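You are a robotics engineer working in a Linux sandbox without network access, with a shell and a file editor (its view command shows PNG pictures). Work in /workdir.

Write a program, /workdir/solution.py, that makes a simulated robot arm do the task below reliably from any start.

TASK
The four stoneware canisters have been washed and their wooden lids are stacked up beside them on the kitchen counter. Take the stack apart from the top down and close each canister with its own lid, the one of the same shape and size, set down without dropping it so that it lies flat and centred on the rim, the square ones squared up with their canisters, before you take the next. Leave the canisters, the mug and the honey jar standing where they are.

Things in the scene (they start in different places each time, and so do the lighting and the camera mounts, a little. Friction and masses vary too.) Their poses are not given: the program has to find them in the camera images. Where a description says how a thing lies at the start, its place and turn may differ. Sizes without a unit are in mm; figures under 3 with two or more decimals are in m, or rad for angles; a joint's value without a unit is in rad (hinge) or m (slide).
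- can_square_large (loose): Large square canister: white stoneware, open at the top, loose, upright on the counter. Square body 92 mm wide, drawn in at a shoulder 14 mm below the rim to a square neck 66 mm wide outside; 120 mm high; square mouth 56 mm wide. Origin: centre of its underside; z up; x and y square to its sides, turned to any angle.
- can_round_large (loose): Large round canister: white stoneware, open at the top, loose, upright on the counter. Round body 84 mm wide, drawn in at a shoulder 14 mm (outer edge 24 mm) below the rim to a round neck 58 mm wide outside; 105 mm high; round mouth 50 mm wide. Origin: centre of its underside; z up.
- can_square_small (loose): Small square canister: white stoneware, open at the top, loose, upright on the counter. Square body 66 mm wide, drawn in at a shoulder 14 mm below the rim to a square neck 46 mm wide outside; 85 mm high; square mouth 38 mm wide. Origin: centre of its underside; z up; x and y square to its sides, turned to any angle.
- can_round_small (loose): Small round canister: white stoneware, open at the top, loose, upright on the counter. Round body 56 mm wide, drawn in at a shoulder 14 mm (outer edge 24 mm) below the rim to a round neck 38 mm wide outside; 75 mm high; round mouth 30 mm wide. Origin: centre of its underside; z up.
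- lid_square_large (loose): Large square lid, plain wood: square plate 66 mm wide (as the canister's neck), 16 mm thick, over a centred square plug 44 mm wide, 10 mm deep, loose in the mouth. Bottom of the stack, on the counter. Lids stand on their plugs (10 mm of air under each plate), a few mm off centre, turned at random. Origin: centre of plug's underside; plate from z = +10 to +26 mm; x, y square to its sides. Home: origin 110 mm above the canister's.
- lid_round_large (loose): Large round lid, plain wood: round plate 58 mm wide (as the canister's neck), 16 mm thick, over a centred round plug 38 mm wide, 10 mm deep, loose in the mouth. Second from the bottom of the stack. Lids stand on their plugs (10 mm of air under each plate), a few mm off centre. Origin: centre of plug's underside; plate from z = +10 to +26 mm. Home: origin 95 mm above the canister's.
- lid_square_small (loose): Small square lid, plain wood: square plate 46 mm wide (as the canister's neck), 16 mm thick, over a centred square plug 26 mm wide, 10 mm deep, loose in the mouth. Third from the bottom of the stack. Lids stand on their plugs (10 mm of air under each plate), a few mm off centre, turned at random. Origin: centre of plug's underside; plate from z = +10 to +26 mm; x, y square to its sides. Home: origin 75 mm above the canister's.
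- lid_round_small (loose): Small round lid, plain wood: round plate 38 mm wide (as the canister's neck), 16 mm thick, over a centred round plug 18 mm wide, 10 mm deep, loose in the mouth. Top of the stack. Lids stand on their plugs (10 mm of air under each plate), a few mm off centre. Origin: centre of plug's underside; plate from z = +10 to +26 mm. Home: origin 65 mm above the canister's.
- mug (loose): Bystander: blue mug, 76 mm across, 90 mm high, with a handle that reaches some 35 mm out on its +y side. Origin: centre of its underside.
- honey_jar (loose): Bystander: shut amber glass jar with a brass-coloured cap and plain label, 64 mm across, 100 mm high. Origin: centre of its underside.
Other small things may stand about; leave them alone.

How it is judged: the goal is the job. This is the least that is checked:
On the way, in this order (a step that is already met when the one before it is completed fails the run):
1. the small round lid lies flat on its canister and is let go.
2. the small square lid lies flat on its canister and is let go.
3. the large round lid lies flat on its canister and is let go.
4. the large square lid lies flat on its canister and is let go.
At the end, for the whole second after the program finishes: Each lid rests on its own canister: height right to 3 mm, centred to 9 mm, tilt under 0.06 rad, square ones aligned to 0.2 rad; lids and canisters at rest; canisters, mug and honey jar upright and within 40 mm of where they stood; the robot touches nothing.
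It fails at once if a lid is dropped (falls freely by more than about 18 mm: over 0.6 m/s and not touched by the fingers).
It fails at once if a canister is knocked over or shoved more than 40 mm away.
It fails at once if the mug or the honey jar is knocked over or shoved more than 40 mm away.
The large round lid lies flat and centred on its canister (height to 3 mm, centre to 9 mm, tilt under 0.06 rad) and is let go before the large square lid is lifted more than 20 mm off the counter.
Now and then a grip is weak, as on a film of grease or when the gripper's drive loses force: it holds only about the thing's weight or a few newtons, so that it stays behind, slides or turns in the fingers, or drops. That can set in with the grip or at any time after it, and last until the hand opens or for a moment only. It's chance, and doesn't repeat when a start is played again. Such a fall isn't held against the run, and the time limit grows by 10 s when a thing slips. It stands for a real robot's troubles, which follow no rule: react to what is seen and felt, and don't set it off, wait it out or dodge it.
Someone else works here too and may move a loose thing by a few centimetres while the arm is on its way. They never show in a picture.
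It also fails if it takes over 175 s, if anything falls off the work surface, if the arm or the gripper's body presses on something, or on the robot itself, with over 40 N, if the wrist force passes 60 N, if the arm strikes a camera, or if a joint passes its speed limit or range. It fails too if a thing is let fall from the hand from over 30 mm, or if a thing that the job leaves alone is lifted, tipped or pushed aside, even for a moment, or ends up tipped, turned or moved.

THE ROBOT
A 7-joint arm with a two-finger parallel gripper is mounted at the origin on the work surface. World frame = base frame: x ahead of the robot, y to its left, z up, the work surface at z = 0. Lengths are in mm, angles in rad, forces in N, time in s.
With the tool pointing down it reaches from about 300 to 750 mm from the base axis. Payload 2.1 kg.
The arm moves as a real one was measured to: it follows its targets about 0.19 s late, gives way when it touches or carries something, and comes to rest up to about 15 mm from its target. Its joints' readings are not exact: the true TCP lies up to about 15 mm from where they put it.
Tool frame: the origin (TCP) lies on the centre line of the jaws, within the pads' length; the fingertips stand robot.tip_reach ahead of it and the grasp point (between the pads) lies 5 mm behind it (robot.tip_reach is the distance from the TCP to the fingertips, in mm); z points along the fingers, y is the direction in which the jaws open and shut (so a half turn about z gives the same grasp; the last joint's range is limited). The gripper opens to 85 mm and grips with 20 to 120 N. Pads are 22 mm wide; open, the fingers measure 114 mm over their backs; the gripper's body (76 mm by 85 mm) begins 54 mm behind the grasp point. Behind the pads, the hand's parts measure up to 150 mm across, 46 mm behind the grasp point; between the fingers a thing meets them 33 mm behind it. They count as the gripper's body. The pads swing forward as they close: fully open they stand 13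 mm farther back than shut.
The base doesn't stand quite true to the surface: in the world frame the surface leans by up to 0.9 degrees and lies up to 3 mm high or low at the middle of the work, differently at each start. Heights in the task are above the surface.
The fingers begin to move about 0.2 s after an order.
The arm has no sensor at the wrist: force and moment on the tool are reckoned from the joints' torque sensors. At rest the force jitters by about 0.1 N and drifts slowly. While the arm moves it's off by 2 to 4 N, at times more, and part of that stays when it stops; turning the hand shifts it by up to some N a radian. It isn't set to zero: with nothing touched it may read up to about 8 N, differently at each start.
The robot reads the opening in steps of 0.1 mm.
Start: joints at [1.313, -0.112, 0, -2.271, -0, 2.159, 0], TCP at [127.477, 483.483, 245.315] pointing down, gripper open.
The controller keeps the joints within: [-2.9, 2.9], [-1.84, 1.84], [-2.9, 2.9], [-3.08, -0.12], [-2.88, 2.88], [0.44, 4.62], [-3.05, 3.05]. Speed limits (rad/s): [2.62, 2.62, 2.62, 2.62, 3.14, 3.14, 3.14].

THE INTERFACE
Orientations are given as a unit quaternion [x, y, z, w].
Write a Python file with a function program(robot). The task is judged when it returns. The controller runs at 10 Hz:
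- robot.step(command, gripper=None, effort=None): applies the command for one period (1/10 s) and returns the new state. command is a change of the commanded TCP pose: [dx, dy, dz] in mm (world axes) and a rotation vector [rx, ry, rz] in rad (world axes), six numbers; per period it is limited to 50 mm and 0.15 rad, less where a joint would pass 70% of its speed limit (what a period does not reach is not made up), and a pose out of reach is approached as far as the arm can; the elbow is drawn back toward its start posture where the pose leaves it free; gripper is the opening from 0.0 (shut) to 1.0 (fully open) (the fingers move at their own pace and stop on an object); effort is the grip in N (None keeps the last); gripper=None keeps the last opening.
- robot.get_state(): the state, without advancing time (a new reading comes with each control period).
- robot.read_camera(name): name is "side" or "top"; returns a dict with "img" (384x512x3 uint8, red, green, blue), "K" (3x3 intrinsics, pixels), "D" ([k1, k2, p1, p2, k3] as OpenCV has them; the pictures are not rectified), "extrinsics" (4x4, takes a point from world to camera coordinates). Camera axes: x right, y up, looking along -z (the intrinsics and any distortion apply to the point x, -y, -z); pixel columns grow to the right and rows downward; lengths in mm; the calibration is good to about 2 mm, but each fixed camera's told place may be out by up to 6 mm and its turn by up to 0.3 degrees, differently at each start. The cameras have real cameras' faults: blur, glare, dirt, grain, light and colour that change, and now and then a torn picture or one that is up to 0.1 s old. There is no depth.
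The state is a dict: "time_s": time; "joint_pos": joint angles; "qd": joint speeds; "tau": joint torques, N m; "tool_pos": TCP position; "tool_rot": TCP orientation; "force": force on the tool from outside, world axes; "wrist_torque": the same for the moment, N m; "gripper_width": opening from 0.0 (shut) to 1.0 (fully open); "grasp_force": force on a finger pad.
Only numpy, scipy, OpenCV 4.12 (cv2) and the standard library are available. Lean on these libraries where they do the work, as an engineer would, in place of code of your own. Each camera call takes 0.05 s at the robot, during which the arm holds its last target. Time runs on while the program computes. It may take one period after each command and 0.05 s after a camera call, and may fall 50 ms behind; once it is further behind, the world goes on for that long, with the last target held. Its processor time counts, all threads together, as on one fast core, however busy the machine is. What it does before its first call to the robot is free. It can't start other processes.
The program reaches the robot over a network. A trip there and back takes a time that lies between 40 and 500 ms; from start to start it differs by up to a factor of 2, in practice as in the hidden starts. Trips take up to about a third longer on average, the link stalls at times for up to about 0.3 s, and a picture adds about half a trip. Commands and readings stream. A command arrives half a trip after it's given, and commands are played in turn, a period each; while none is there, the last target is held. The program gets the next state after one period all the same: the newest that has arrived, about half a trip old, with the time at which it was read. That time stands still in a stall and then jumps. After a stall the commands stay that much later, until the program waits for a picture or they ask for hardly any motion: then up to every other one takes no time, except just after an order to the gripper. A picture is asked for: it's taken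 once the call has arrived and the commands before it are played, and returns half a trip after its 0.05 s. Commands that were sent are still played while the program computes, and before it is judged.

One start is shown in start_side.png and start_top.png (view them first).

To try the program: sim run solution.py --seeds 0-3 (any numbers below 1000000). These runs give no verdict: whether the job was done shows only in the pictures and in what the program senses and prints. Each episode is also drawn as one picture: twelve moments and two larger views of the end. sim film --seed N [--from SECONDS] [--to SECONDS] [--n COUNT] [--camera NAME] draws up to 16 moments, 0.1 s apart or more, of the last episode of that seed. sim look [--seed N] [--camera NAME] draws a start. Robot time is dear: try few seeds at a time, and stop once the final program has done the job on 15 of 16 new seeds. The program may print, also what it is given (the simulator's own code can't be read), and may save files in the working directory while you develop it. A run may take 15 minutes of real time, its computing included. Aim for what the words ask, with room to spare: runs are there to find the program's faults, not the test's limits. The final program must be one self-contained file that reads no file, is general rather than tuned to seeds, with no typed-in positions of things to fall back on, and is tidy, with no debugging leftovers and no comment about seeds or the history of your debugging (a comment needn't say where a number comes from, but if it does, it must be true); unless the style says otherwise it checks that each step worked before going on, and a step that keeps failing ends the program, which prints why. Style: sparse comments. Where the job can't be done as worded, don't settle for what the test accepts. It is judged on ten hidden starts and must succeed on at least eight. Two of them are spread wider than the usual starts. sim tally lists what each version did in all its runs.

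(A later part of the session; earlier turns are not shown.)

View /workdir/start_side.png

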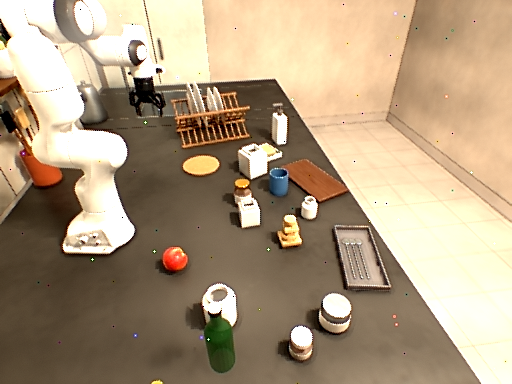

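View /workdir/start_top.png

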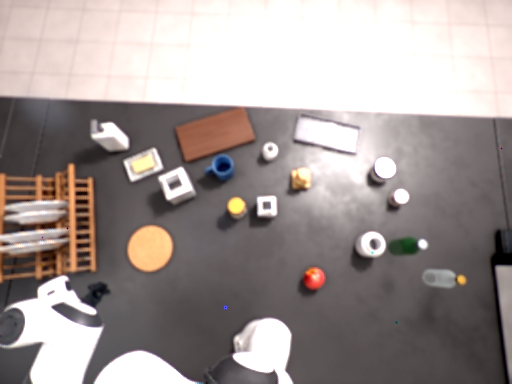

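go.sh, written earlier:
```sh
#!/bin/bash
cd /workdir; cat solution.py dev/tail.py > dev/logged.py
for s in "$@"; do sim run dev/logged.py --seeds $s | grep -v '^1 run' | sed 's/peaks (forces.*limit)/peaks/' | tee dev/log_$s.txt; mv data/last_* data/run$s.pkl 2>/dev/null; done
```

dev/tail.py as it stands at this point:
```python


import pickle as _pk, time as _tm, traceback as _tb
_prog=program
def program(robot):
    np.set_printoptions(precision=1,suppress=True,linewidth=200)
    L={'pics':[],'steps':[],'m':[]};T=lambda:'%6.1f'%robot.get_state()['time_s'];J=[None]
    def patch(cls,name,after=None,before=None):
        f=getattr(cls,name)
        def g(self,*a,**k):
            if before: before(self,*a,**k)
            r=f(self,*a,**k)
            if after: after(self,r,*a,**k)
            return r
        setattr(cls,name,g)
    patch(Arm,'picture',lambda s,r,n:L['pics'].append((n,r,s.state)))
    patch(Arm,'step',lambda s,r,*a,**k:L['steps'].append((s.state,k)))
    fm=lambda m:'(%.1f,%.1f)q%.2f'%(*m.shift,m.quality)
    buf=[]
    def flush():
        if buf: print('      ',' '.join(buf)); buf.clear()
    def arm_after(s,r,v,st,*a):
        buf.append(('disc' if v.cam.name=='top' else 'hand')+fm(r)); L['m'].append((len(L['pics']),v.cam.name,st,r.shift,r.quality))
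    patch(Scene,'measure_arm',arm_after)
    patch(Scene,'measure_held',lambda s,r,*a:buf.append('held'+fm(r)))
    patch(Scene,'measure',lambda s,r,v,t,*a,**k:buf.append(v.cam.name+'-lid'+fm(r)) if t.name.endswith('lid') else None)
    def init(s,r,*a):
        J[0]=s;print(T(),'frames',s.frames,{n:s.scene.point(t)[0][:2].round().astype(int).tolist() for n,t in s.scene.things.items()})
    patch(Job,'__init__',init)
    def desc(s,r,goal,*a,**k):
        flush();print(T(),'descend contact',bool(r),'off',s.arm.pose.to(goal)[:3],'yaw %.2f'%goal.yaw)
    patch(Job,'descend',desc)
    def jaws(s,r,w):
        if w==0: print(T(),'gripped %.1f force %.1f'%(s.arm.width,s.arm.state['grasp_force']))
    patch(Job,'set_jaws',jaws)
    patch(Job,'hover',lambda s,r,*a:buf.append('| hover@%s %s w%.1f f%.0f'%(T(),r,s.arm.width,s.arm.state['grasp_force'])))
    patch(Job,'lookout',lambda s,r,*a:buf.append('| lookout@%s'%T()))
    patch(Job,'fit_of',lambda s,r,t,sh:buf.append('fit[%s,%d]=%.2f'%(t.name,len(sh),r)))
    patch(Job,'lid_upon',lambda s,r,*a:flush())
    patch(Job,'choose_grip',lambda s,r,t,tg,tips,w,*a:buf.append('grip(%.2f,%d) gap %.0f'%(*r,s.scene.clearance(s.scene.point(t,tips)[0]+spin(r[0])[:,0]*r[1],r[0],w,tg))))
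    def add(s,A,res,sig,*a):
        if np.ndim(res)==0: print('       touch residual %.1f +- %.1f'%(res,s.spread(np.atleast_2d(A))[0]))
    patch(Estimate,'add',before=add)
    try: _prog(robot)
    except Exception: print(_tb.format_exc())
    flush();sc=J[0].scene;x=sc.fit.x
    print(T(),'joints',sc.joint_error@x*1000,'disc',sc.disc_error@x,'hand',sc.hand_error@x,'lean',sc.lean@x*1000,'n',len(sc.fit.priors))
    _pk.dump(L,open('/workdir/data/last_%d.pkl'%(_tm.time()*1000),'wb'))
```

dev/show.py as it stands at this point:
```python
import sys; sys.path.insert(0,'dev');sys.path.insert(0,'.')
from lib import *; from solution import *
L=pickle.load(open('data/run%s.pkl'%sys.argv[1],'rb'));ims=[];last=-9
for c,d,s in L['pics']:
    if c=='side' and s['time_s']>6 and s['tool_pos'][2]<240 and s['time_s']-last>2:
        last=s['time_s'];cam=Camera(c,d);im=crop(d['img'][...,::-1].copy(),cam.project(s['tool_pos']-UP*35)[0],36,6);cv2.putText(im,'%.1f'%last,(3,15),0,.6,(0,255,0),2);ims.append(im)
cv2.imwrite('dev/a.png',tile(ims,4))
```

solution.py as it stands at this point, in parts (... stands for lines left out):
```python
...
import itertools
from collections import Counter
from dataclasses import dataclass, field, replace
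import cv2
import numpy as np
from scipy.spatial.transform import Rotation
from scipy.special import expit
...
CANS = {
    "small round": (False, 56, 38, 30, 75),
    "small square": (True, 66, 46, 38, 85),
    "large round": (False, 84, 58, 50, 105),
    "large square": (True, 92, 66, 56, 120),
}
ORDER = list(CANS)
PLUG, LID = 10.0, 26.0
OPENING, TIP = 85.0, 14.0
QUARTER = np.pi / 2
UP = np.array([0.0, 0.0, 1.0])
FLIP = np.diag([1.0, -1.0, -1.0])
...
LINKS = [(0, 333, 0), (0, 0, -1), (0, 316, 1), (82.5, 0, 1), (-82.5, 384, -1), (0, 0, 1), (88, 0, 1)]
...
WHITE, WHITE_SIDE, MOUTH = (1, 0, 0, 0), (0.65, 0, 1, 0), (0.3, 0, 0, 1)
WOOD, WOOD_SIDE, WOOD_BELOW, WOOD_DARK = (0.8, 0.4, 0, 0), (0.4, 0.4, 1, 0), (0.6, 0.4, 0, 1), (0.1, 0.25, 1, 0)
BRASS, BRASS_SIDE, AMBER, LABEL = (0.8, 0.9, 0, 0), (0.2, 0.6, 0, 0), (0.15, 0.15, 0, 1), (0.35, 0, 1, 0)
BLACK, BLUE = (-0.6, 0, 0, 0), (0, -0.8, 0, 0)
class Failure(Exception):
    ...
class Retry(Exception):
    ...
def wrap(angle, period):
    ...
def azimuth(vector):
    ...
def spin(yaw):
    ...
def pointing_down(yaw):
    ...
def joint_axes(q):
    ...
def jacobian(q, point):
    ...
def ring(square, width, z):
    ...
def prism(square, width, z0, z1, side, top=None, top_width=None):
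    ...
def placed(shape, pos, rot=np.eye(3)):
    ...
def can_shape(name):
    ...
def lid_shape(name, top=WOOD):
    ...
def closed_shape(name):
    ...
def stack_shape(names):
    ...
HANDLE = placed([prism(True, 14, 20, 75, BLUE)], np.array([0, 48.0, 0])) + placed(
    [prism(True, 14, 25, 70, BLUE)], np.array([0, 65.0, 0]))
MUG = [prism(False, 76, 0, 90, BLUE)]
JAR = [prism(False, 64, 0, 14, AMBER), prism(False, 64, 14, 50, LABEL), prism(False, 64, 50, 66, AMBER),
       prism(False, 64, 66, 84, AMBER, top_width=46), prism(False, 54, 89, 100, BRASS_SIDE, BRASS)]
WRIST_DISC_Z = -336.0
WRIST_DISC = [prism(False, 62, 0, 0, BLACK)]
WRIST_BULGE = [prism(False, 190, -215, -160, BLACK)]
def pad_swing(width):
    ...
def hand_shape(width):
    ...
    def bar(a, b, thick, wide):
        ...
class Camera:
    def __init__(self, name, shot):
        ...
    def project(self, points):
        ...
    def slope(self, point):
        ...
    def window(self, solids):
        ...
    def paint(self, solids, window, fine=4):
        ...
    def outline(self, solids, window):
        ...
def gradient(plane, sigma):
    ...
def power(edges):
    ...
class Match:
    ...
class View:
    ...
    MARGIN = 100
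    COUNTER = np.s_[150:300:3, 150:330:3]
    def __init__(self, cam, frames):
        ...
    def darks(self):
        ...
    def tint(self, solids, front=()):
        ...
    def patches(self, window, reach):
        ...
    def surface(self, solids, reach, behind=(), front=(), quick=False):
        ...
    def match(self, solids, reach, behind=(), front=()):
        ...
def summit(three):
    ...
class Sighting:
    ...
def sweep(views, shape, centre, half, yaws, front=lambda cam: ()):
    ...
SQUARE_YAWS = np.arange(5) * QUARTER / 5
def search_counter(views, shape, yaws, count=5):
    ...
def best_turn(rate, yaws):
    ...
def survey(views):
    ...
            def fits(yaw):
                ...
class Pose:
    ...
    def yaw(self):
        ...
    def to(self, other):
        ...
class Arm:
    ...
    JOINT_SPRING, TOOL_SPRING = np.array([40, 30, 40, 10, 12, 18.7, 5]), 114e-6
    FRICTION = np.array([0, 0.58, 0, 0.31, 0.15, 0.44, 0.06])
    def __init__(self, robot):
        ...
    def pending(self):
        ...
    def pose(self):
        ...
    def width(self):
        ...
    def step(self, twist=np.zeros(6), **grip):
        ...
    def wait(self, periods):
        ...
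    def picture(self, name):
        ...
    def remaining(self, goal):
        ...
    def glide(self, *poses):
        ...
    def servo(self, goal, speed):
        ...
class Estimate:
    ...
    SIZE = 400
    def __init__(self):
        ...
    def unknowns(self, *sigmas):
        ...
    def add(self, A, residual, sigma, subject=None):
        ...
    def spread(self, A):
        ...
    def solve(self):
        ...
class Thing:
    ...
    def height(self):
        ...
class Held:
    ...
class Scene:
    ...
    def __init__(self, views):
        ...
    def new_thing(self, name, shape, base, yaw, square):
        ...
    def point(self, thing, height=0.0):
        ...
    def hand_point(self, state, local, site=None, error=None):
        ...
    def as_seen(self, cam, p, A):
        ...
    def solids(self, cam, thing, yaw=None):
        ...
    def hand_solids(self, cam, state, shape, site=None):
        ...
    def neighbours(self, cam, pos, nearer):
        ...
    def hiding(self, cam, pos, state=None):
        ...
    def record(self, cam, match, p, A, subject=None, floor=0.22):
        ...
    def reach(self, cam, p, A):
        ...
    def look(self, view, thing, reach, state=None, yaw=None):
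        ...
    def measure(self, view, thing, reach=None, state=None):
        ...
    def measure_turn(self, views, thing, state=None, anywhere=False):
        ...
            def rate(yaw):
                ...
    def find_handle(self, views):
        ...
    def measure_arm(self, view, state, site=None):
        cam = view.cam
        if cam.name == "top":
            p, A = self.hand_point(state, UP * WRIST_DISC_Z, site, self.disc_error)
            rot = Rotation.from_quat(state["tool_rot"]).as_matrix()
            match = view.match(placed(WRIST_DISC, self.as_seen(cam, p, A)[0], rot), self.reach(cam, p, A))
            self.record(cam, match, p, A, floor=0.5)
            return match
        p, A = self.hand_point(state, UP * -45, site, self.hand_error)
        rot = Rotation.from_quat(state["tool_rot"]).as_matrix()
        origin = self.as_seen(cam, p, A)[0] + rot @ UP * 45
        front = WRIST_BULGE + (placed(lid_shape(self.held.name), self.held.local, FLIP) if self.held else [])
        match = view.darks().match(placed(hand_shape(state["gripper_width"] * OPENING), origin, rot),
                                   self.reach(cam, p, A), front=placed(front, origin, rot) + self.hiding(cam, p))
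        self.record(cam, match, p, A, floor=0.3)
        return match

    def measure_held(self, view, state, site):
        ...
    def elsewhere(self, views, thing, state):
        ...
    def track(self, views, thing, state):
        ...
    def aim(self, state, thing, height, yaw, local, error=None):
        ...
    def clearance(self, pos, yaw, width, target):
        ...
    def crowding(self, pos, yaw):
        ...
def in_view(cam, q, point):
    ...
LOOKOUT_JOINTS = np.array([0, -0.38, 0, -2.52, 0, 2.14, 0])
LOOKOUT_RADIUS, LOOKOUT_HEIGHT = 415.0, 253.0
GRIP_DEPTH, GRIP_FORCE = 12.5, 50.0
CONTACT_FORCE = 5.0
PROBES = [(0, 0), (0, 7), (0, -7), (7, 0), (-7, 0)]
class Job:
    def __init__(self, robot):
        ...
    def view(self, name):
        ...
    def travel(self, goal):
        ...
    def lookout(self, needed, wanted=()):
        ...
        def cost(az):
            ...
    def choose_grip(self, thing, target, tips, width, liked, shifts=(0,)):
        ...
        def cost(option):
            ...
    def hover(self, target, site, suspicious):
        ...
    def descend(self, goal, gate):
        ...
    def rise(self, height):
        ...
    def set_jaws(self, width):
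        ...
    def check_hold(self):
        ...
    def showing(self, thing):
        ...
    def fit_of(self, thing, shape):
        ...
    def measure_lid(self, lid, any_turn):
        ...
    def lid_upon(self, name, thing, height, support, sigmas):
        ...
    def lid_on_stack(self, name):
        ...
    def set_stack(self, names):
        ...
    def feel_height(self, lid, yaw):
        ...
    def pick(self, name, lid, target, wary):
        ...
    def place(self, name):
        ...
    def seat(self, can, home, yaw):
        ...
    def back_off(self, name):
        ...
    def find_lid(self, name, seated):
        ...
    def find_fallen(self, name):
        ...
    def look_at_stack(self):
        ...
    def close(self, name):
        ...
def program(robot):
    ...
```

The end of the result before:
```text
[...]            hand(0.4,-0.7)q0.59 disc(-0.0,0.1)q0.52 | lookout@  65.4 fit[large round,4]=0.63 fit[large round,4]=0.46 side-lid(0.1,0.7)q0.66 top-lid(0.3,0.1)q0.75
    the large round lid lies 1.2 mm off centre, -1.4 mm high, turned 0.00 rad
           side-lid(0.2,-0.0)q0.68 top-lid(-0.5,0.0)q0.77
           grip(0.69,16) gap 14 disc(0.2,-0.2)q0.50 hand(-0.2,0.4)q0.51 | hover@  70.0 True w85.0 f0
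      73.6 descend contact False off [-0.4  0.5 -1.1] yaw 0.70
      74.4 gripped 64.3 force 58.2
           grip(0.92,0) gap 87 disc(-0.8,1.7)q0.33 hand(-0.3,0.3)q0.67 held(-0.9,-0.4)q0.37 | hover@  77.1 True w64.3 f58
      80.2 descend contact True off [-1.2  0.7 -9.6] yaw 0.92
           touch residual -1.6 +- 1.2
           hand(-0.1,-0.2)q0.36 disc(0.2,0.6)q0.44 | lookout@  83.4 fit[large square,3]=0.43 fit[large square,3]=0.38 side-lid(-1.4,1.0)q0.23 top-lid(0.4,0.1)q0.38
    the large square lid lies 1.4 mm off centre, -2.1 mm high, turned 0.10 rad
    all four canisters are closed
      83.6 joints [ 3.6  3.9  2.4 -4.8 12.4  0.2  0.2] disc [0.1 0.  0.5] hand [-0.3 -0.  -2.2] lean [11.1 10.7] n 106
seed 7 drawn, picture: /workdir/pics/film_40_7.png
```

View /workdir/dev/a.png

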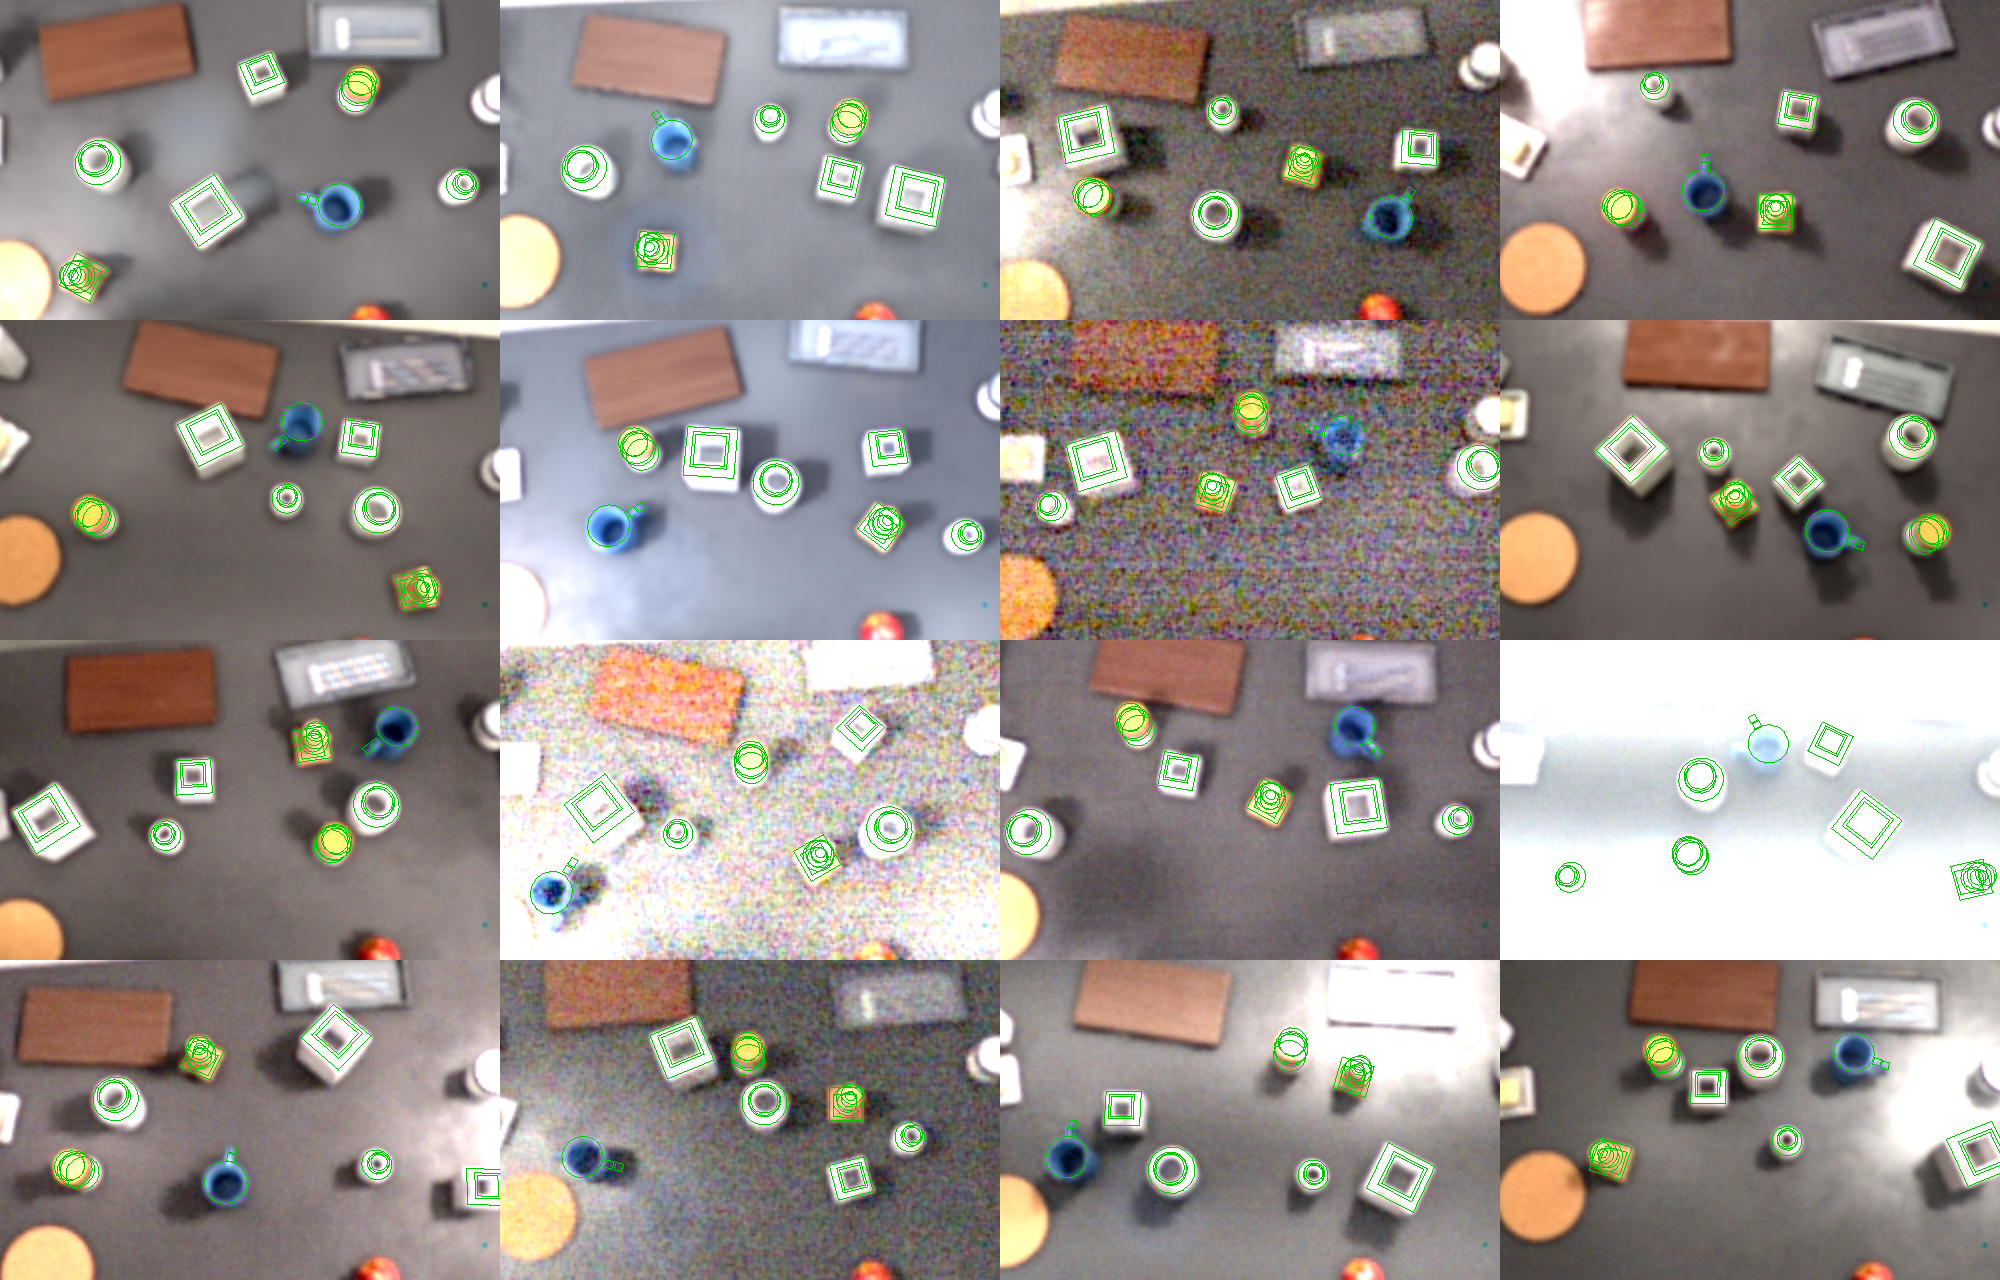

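```bash
cd /workdir; python3 - <<'E'
s=open('solution.py').read()
a='''            p, A = self.hand_point(state, UP * WRIST_DISC_Z, site, self.disc_error)
'''
assert a in s
s=s.replace(a,'''            p, A = self.hand_point(state, UP * WRIST_DISC_Z, site, spin(-state["joint_pos"][6]) @ self.disc_error)
''')
open('solution.py','w').write(s)
t=open('dev/tail.py').read()
t=t.replace("    try: _prog(robot)","""    import sys as _sys
    TAG={}
    def tag(s,r,*a):
        f=_sys._getframe(2);names=[]
        while f and len(names)<3: names.append(f.f_code.co_name); f=f.f_back
        f=_sys._getframe(2);k=names[0]
        if k=='record':
            k=names[1]+':'+f.f_locals['cam'].name;th=f.f_back.f_locals.get('thing')
            if th: k+=':'+th.name
        TAG[id(s.rows[-1][1])]=(k,a[2],robot.get_state())
    patch(Estimate,'add',tag)
    try: _prog(robot)""")
t=t.replace("    _pk.dump(L,","    L['fit']=dict(priors=sc.fit.priors,rows=[(hash(a),b,c,*TAG[id(b)]) for a,b,c in sc.fit.rows])\n    _pk.dump(L,")
open('dev/tail.py','w').write(t)
E
cat > dev/replay.py <<'E'
import sys,pickle
L=pickle.load(open('data/run%s.pkl'%sys.argv[1],'rb'))
class Rb:
    def __init__(s): s.i=s.j=0;s.st=dict(L['pics'][0][2],time_s=0.)
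    def get_state(s): return s.st
    def step(s,c,**k): s.st=L['steps'][s.i][0];s.i+=1;return s.st
    def read_camera(s,n):
        c,d,s.st=L['pics'][s.j];s.j+=1;assert c==n;return d
exec(open('solution.py').read()+open('dev/tail.py').read());program(Rb())
E
for s in 0 7; do python3 dev/replay.py $s | tail -2; mv data/last_* data/run$s.pkl; done; dev/go.sh 26 12 13 19 | grep -v '^seed.*drawn'
```

```text
all four canisters are closed
  77.1 joints [ 5.4 10.2 -4.  -3.9 16.3 -3.8 -0. ] disc [0.1 0.7 1.1] hand [-0.2 -0.  -2.8] lean [-1.9  5.3] n 109
all four canisters are closed
  83.3 joints [ 3.8  3.8  2.4 -5.  11.8 -0.2  0.2] disc [-0.2  0.4  0.5] hand [-0.3 -0.  -2.2] lean [11.2 10.7] n 106
seed 26: ran (86.65 s, 3.79 s of it while the program computed)
  peaks: {'wrist_N': 12.46, 'joint_speed': 0.58}
  printed:
       5.0 frames {'side': 1, 'top': 1} {'small round': [423, 8], 'small square': [425, -242], 'large round': [551, 97], 'large square': [598, -229], 'stack': [378, 199], 'mug': [659, 161], 'jar': [686, -30]}
           side-lid(-0.4,0.9)q0.66 top-lid(-0.7,-0.3)q0.89
           grip(0.00,0) gap 100 disc(1.2,1.0)q0.55 hand(-2.6,-0.5)q0.68 | hover@   8.1 True w63.9 f0
      10.4 descend contact True off [ -1.1  -0.9 -16.2] yaw 0.00
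           touch residual -6.3 +- 2.0
      14.4 descend contact False off [-0.1 -0.  -0.7] yaw 0.00
      15.5 gripped 35.9 force 49.9
           grip(-1.57,0) gap 64 disc(-0.9,0.1)q0.58 hand(-0.5,0.4)q0.62 held(-0.6,0.9)q0.58 | hover@  19.6 True w35.9 f50
      23.2 descend contact True off [-0.9  0.1 -7.3] yaw -1.57
           touch residual 0.5 +- 1.1
           hand(-0.7,-0.8)q0.52 disc(-0.5,-0.4)q0.54 | lookout@  27.2 fit[small round,4]=0.77 fit[small round,4]=0.66 side-lid(0.3,0.8)q0.76 top-lid(0.2,0.2)q1.10
    the small round lid lies 0.8 mm off centre, -2.8 mm high, turned 0.00 rad
           side-lid(0.1,0.7)q0.57 top-lid(0.1,0.6)q1.00
           grip(0.23,0) gap 100 disc(0.1,-0.2)q0.60 hand(0.2,0.1)q0.70 | hover@  31.0 True w72.0 f0
      34.2 descend contact False off [ 0.  -0.2 -0.9] yaw 0.24
      35.1 gripped 44.5 force 51.8
           grip(1.08,0) gap 48 disc(0.2,0.5)q0.53 hand(0.8,-0.3)q0.60 held(0.6,-1.6)q0.56 | hover@  38.6 True w44.5 f52
      42.0 descend contact True off [ -1.6   0.1 -11.8] yaw 1.08
           touch residual -3.7 +- 2.6
           hand(1.2,-0.6)q0.49 disc(-0.7,-0.4)q0.34 | lookout@  45.6 fit[small square,3]=0.66 fit[small square,3]=0.54 side-lid(0.7,0.2)q0.62 top-lid(-0.4,-0.3)q0.67
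    the small square lid lies 1.9 mm off centre, -1.9 mm high, turned 0.01 rad
           side-lid(0.3,0.3)q0.72 top-lid(-0.0,-0.1)q0.82
           grip(-0.00,0) gap 96 disc(0.8,-0.6)q0.57 hand(-0.1,-0.8)q0.71 | hover@  49.5 True w84.1 f0
      52.5 descend contact False off [-0.4 -0.2 -0.6] yaw 0.01
      53.5 gripped 55.7 force 52.9
           grip(1.57,0) gap 39 disc(0.2,0.2)q0.46 hand(-0.0,0.1)q0.69 held(-0.1,-0.5)q0.63 | hover@  57.4 True w56.5 f29
      61.3 descend contact True off [-0.4  0.1 -6.3] yaw 1.58
           touch residual 1.5 +- 1.2
           hand(-0.3,-0.2)q0.59 disc(-0.1,-0.3)q0.53 | lookout@  65.2 fit[large round,4]=0.75 fit[large round,4]=0.67 side-lid(0.1,0.4)q0.70 top-lid(-0.2,-0.4)q0.94
    the large round lid lies 1.4 mm off centre, -2.2 mm high, turned 0.00 rad
           side-lid(0.3,0.1)q0.63 top-lid(-0.1,-0.0)q0.81
           grip(-0.13,0) gap 95 disc(0.1,-0.3)q0.60 hand(-0.1,-0.8)q0.68 | hover@  69.5 True w85.0 f0
      72.5 descend contact False off [ 0.1  0.4 -1.2] yaw -0.12
      73.5 gripped 64.2 force 57.7
           grip(1.05,0) gap 91 disc(0.3,0.8)q0.49 hand(-0.0,0.1)q0.55 held(-0.3,0.2)q0.30 | hover@  77.4 True w64.2 f57
      81.3 descend contact True off [-1.2  0.7 -7.6] yaw 1.06
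           touch residual 0.5 +- 1.3
           hand(0.2,-0.5)q0.54 disc(-0.5,0.1)q0.58 | lookout@  85.0 fit[large square,3]=0.66 fit[large square,3]=0.54 side-lid(0.2,0.3)q0.59 top-lid(0.7,-0.0)q0.57
    the large square lid lies 2.2 mm off centre, 0.8 mm high, turned -0.05 rad
    all four canisters are closed
      85.2 joints [ 1.8  6.7  1.  -3.2 13.5 -4.7  0. ] disc [-0.   0.5  1.3] hand [ 0.   0.1 -2. ] lean [ 1.1 -6.7] n 109
seed 12: ran (90.57 s, 3.88 s of it while the program computed)
  peaks: {'wrist_N': 10.6, 'joint_speed': 0.44}
  printed:
       5.3 frames {'side': 2, 'top': 1} {'small round': [435, -198], 'small square': [376, -387], 'large round': [590, 279], 'large square': [672, -139], 'stack': [677, 118], 'mug': [417, 83], 'jar': [465, 361]}
           side-lid(-0.9,0.9)q0.79 top-lid(0.2,0.6)q0.69
           grip(-0.00,0) gap 89 disc(-1.8,2.3)q0.73 hand(-2.3,0.8)q0.61 | hover@   9.4 True w63.9 f0
      12.4 descend contact True off [ -0.5  -0.  -14.6] yaw -0.01
           touch residual -4.7 +- 2.1
      16.3 descend contact False off [ 0.7 -0.5 -0.9] yaw -0.00
      17.3 gripped 35.6 force 49.9
           grip(-1.57,0) gap 100 disc(-1.4,0.5)q0.53 hand(-0.8,0.2)q0.41 held(-0.1,-0.2)q0.47 | hover@  21.7 True w35.6 f50
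      24.9 descend contact True off [-1.   0.2 -5.5] yaw -1.58
           touch residual 2.5 +- 1.5
           hand(-0.3,-0.1)q0.37 disc(0.1,0.8)q0.53 | lookout@  28.9 fit[small round,4]=0.70 fit[small round,4]=0.60 side-lid(0.5,1.0)q0.76 top-lid(0.0,0.2)q0.76
    the small round lid lies 1.1 mm off centre, -3.4 mm high, turned 0.00 rad
           side-lid(0.1,0.9)q0.73 top-lid(0.1,0.4)q0.84
           grip(0.26,0) gap 74 disc(0.9,-1.1)q0.76 hand(-0.1,-0.0)q0.59 | hover@  33.6 True w72.0 f0
      37.1 descend contact False off [-0.2  0.3 -1.2] yaw 0.26
      38.2 gripped 44.5 force 52.3
           grip(-1.69,0) gap 100 disc(-1.0,0.2)q0.52 hand(0.1,-1.1)q0.63 held(0.0,-0.3)q0.36 | hover@  43.1 True w44.5 f52
      46.0 descend contact True off [-1.4  0.7 -8.4] yaw -1.70
           touch residual -0.5 +- 1.4
           hand(0.3,-1.1)q0.36 disc(-0.4,0.1)q0.50 | lookout@  50.0 fit[small square,3]=0.45 fit[small square,3]=0.33 side-lid(0.1,0.3)q0.60 top-lid(-1.0,-0.1)q0.24
    the small square lid lies 1.3 mm off centre, -3.0 mm high, turned -0.17 rad
           side-lid(0.4,0.7)q0.79 top-lid(0.1,-0.2)q0.89
           grip(0.52,0) gap 67 disc(0.8,-1.1)q0.76 hand(-0.0,-0.3)q0.63 | hover@  55.0 True w84.1 f0
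      58.6 descend contact False off [-0.3 -0.2 -1.1] yaw 0.52
      59.6 gripped 55.7 force 53.0
           grip(1.57,0) gap 69 disc(0.0,-0.5)q0.53 hand(-0.2,0.1)q0.54 held(-0.1,-1.2)q0.47 | hover@  63.0 True w55.7 f53
      66.5 descend contact True off [-0.7  0.1 -7.9] yaw 1.57
           touch residual 0.3 +- 1.2
           hand(0.7,-0.3)q0.21 disc(1.1,-0.3)q0.51 | lookout@  70.4 fit[large round,4]=0.68 fit[large round,4]=0.59 side-lid(-0.1,0.0)q0.46 top-lid(-0.6,-0.3)q0.75
    the large round lid lies 2.5 mm off centre, -0.8 mm high, turned 0.00 rad
           side-lid(0.4,-0.5)q0.73 top-lid(-0.2,-0.1)q0.83
           grip(1.08,0) gap 73 disc(-0.2,-0.6)q0.76 hand(-0.1,-0.4)q0.45 | hover@  74.2 True w85.0 f0
      77.7 descend contact False off [ 0.1 -0.3 -1. ] yaw 1.08
      78.8 gripped 64.3 force 59.1
           grip(0.75,0) gap 100 disc(1.0,-0.5)q0.74 hand(0.0,0.1)q0.39 held(0.3,-0.7)q0.51 | hover@  82.1 True w65.1 f26
      85.1 descend contact True off [-1.   0.1 -9.7] yaw 0.75
           touch residual -1.9 +- 1.1
           hand(0.4,-0.9)q0.44 disc(-0.3,0.3)q0.52 | lookout@  89.0 fit[large square,3]=0.66 fit[large square,3]=0.52 side-lid(0.7,0.0)q0.71 top-lid(-0.3,0.2)q0.56
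    the large square lid lies 1.8 mm off centre, -1.2 mm high, turned -0.03 rad
    all four canisters are closed
      89.1 joints [ 1.   4.1  5.1 -8.9  6.8 -6.1 -0. ] disc [-0.1  0.1 -0.9] hand [ 0.   0.  -0.7] lean [ 7.3 -5.5] n 106
seed 13: ran (108.08 s, 2.92 s of it while the program computed)
  peaks: {'wrist_N': 9.25, 'joint_speed': 0.43}
  printed:
       4.9 frames {'side': 1, 'top': 2} {'small round': [496, -263], 'small square': [417, -146], 'large round': [560, 12], 'large square': [662, 165], 'stack': [569, -148], 'mug': [460, 348], 'jar': [664, 42]}
           side-lid(-0.5,-0.1)q0.55 top-lid(-0.0,0.1)q0.81
           grip(-0.00,0) gap 68 disc(-0.9,0.3)q0.71 hand(-1.4,-1.1)q0.64 | hover@   9.4 True w63.9 f0
      11.9 descend contact True off [ -0.2   0.4 -17. ] yaw -0.00
           touch residual -7.2 +- 2.0
      15.8 descend contact False off [ 0.4  0.4 -1.1] yaw 0.00
      16.9 gripped 35.7 force 49.9
           grip(1.57,0) gap 75 disc(0.6,-0.1)q0.54 hand(0.0,-0.9)q0.65 held(-0.3,-1.1)q0.56 | hover@  21.3 True w35.3 f50
      23.7 descend contact True off [ -2.3  -1.4 -13.8] yaw 1.57
    the small round lid bears 5.9 mm high
      26.1 descend contact True off [  1.3  -0.7 -13.8] yaw 1.57
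    the small round lid bears 5.7 mm high
      30.2 descend contact True off [  0.1  -0.1 -13.7] yaw 1.57
    the small round lid bears 5.7 mm high
      33.4 descend contact True off [  0.4   0.8 -13.7] yaw 1.57
    the small round lid bears 5.6 mm high
      36.6 descend contact True off [ -1.6  -0.5 -13.7] yaw 1.57
    the small round lid bears 5.6 mm high
    the small round canister is not under its lid; looking again
           hand(1.1,-1.1)q0.63 disc(0.2,0.2)q0.44 | lookout@  40.2 grip(1.57,0) gap 74 disc(0.2,-0.1)q0.59 hand(0.0,0.1)q0.70 held(-0.2,-0.0)q0.52 | hover@  43.2 True w35.3 f50
      45.8 descend contact True off [ -0.8   0.7 -13.2] yaw 1.57
    the small round lid bears 5.2 mm high
      49.3 descend contact True off [  0.8   0.3 -13.2] yaw 1.57
    the small round lid bears 5.2 mm high
      53.1 descend contact True off [ -0.1  -0.2 -13.2] yaw 1.57
    the small round lid bears 5.2 mm high
      56.3 descend contact True off [  0.6   0.5 -13.3] yaw 1.57
    the small round lid bears 5.2 mm high
      59.2 descend contact True off [ -0.   -1.1 -13.3] yaw 1.57
    the small round lid bears 5.2 mm high
    the small round canister is not under its lid; looking again
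           hand(0.3,-0.8)q0.63 disc(0.1,0.3)q0.46 | lookout@  62.9 grip(1.57,0) gap 72 disc(0.3,-0.1)q0.60 hand(0.0,0.1)q0.69 held(-0.1,-0.0)q0.53 | hover@  65.8 True w35.3 f50
      68.4 descend contact True off [ -1.2  -0.2 -13.2] yaw 1.57
    the small round lid bears 5.2 mm high
      71.2 descend contact True off [  0.9   0.6 -13.2] yaw 1.58
    the small round lid bears 5.2 mm high
      74.6 descend contact True off [ -0.1  -0.7 -13.2] yaw 1.58
    the small round lid bears 5.2 mm high
      77.9 descend contact True off [  0.7   0.9 -13.2] yaw 1.58
    the small round lid bears 5.1 mm high
      81.1 descend contact True off [ -0.   -1.  -13.3] yaw 1.58
    the small round lid bears 5.2 mm high
    the small round canister is not under its lid; looking again
           hand(0.3,-0.3)q0.63 disc(-0.0,0.2)q0.48 | lookout@  84.7 grip(1.57,0) gap 71 disc(0.2,-0.1)q0.62 hand(0.1,0.2)q0.71 held(-0.1,0.1)q0.51 | hover@  87.5 True w35.3 f50
      90.6 descend contact True off [ -1.1   0.  -13.2] yaw 1.58
    the small round lid bears 5.2 mm high
      93.0 descend contact True off [  0.4  -0.  -13.3] yaw 1.58
    the small round lid bears 5.2 mm high
      96.5 descend contact True off [  0.7  -0.2 -13.3] yaw 1.58
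    the small round lid bears 5.3 mm high
      99.8 descend contact True off [  0.7   0.8 -13.3] yaw 1.58
    the small round lid bears 5.2 mm high
     103.0 descend contact True off [ -0.2  -0.9 -13.3] yaw 1.58
    the small round lid bears 5.2 mm high
    the small round canister is not under its lid; looking again
    stopped: the small round lid does not go into its canister
           hand(0.2,-0.2)q0.65 disc(-0.1,0.2)q0.50 | lookout@ 106.6
     106.6 joints [ 2.7  4.4 -0.  -2.7 10.9 -6.5 -0. ] disc [ 0.1  0.3 -1.1] hand [ 0.1  0.1 -1.7] lean [ 5.4 -2.3] n 76
seed 19: ran (84.84 s, 3.68 s of it while the program computed)
  peaks: {'wrist_N': 9.57, 'joint_speed': 0.58}
  printed:
       4.5 frames {'side': 1, 'top': 1} {'small round': [390, -184], 'small square': [534, -308], 'large round': [566, 308], 'large square': [344, 398], 'stack': [637, -292], 'mug': [619, 18], 'jar': [424, 87]}
           side-lid(0.7,0.4)q0.60 top-lid(-0.4,-0.3)q0.67
           grip(0.00,0) gap 55 disc(-3.3,-0.9)q0.56 hand(-0.4,-0.3)q0.38 | hover@   9.3 True w63.9 f0
      11.7 descend contact True off [ -1.1   0.3 -15.3] yaw -0.01
           touch residual -5.4 +- 2.2
      15.7 descend contact False off [0.5 0.  0.6] yaw -0.01
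      16.8 gripped 35.9 force 49.9
           grip(-1.57,0) gap 100 disc(0.7,-0.1)q0.63 hand(-0.4,0.2)q0.48 held(-0.4,0.5)q0.56 | hover@  20.5 True w35.9 f50
      23.7 descend contact True off [-1.2  0.8 -5.1] yaw -1.58
           touch residual 3.0 +- 1.4
           hand(0.4,-0.4)q0.52 disc(-0.3,0.2)q0.56 | lookout@  27.0 fit[small round,4]=0.64 fit[small round,4]=0.57 side-lid(0.3,1.2)q0.78 top-lid(-0.1,0.1)q0.80
    the small round lid lies 0.7 mm off centre, -4.2 mm high, turned 0.00 rad
           side-lid(-0.3,0.5)q0.68 top-lid(-0.5,0.0)q0.73
           grip(0.55,0) gap 46 disc(0.8,-0.7)q0.53 hand(0.1,-0.4)q0.32 | hover@  31.2 True w72.0 f0
      34.6 descend contact False off [ 0.1  0.2 -1.2] yaw 0.54
      35.5 gripped 44.5 force 51.7
           grip(-1.25,0) gap 42 disc(-0.2,0.0)q0.47 hand(-0.1,-1.3)q0.41 held(-0.1,-0.4)q0.58 | hover@  39.5 True w44.5 f52
      42.6 descend contact True off [-1.2  0.  -8.8] yaw -1.26
           touch residual -0.9 +- 1.0
           hand(0.8,-0.7)q0.46 disc(0.1,-0.0)q0.62 | lookout@  45.8 fit[small square,3]=0.66 fit[small square,3]=0.48 side-lid(1.0,0.8)q0.65 top-lid(-0.2,0.0)q0.80
    the small square lid lies 2.1 mm off centre, -2.8 mm high, turned -0.00 rad
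           side-lid(0.1,0.6)q0.79 top-lid(-0.2,0.4)q0.89
           grip(-0.00,0) gap 36 disc(-0.2,0.5)q0.42 hand(-0.1,-0.4)q0.36 | hover@  49.1 True w84.1 f0
      52.5 descend contact False off [-0.   0.6 -1. ] yaw -0.01
      53.5 gripped 55.7 force 53.0
           grip(-1.57,0) gap 100 disc(0.7,0.9)q0.45 hand(-0.2,0.4)q0.36 held(-0.5,-1.0)q0.44 | hover@  57.5 True w55.7 f53
      60.8 descend contact True off [-0.5 -0.7 -8.4] yaw -1.58
           touch residual -0.4 +- 1.7
           hand(0.0,0.4)q0.28 disc(1.0,-0.3)q0.58 | lookout@  64.3 fit[large round,4]=0.69 fit[large round,4]=0.57 side-lid(0.3,0.7)q0.39 top-lid(0.2,-0.2)q0.85
    the large round lid lies 1.3 mm off centre, -2.6 mm high, turned 0.00 rad
           side-lid(-0.4,-0.6)q0.67 top-lid(-0.2,-0.0)q0.81
           grip(0.09,0) gap 26 disc(-0.3,0.3)q0.45 hand(0.0,0.2)q0.45 | hover@  68.1 True w85.0 f0
      71.3 descend contact False off [-0.   0.1 -1.1] yaw 0.08
      72.3 gripped 64.3 force 58.5
           grip(1.65,0) gap 100 disc(1.8,-0.8)q0.44 hand(0.2,0.7)q0.28 held(-0.1,-0.0)q0.56 | hover@  76.8 True w64.3 f58
      80.2 descend contact True off [-0.6 -0.3 -6.6] yaw 1.64
           touch residual 1.7 +- 1.3
           hand(0.0,-0.2)q0.57 disc(1.0,-1.0)q0.29 | lookout@  83.3 fit[large square,3]=0.74 fit[large square,3]=0.59 side-lid(0.3,0.6)q0.57 top-lid(-0.2,-0.5)q0.93
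    the large square lid lies 2.2 mm off centre, -3.1 mm high, turned 0.07 rad
    all four canisters are closed
      83.4 joints [ 6.1  7.4  2.5 -5.4  7.7 -5.8 -0. ] disc [ 0.1  0.3 -0.6] hand [-0.  -0.1 -1.3] lean [5.5 7.7] n 106
```

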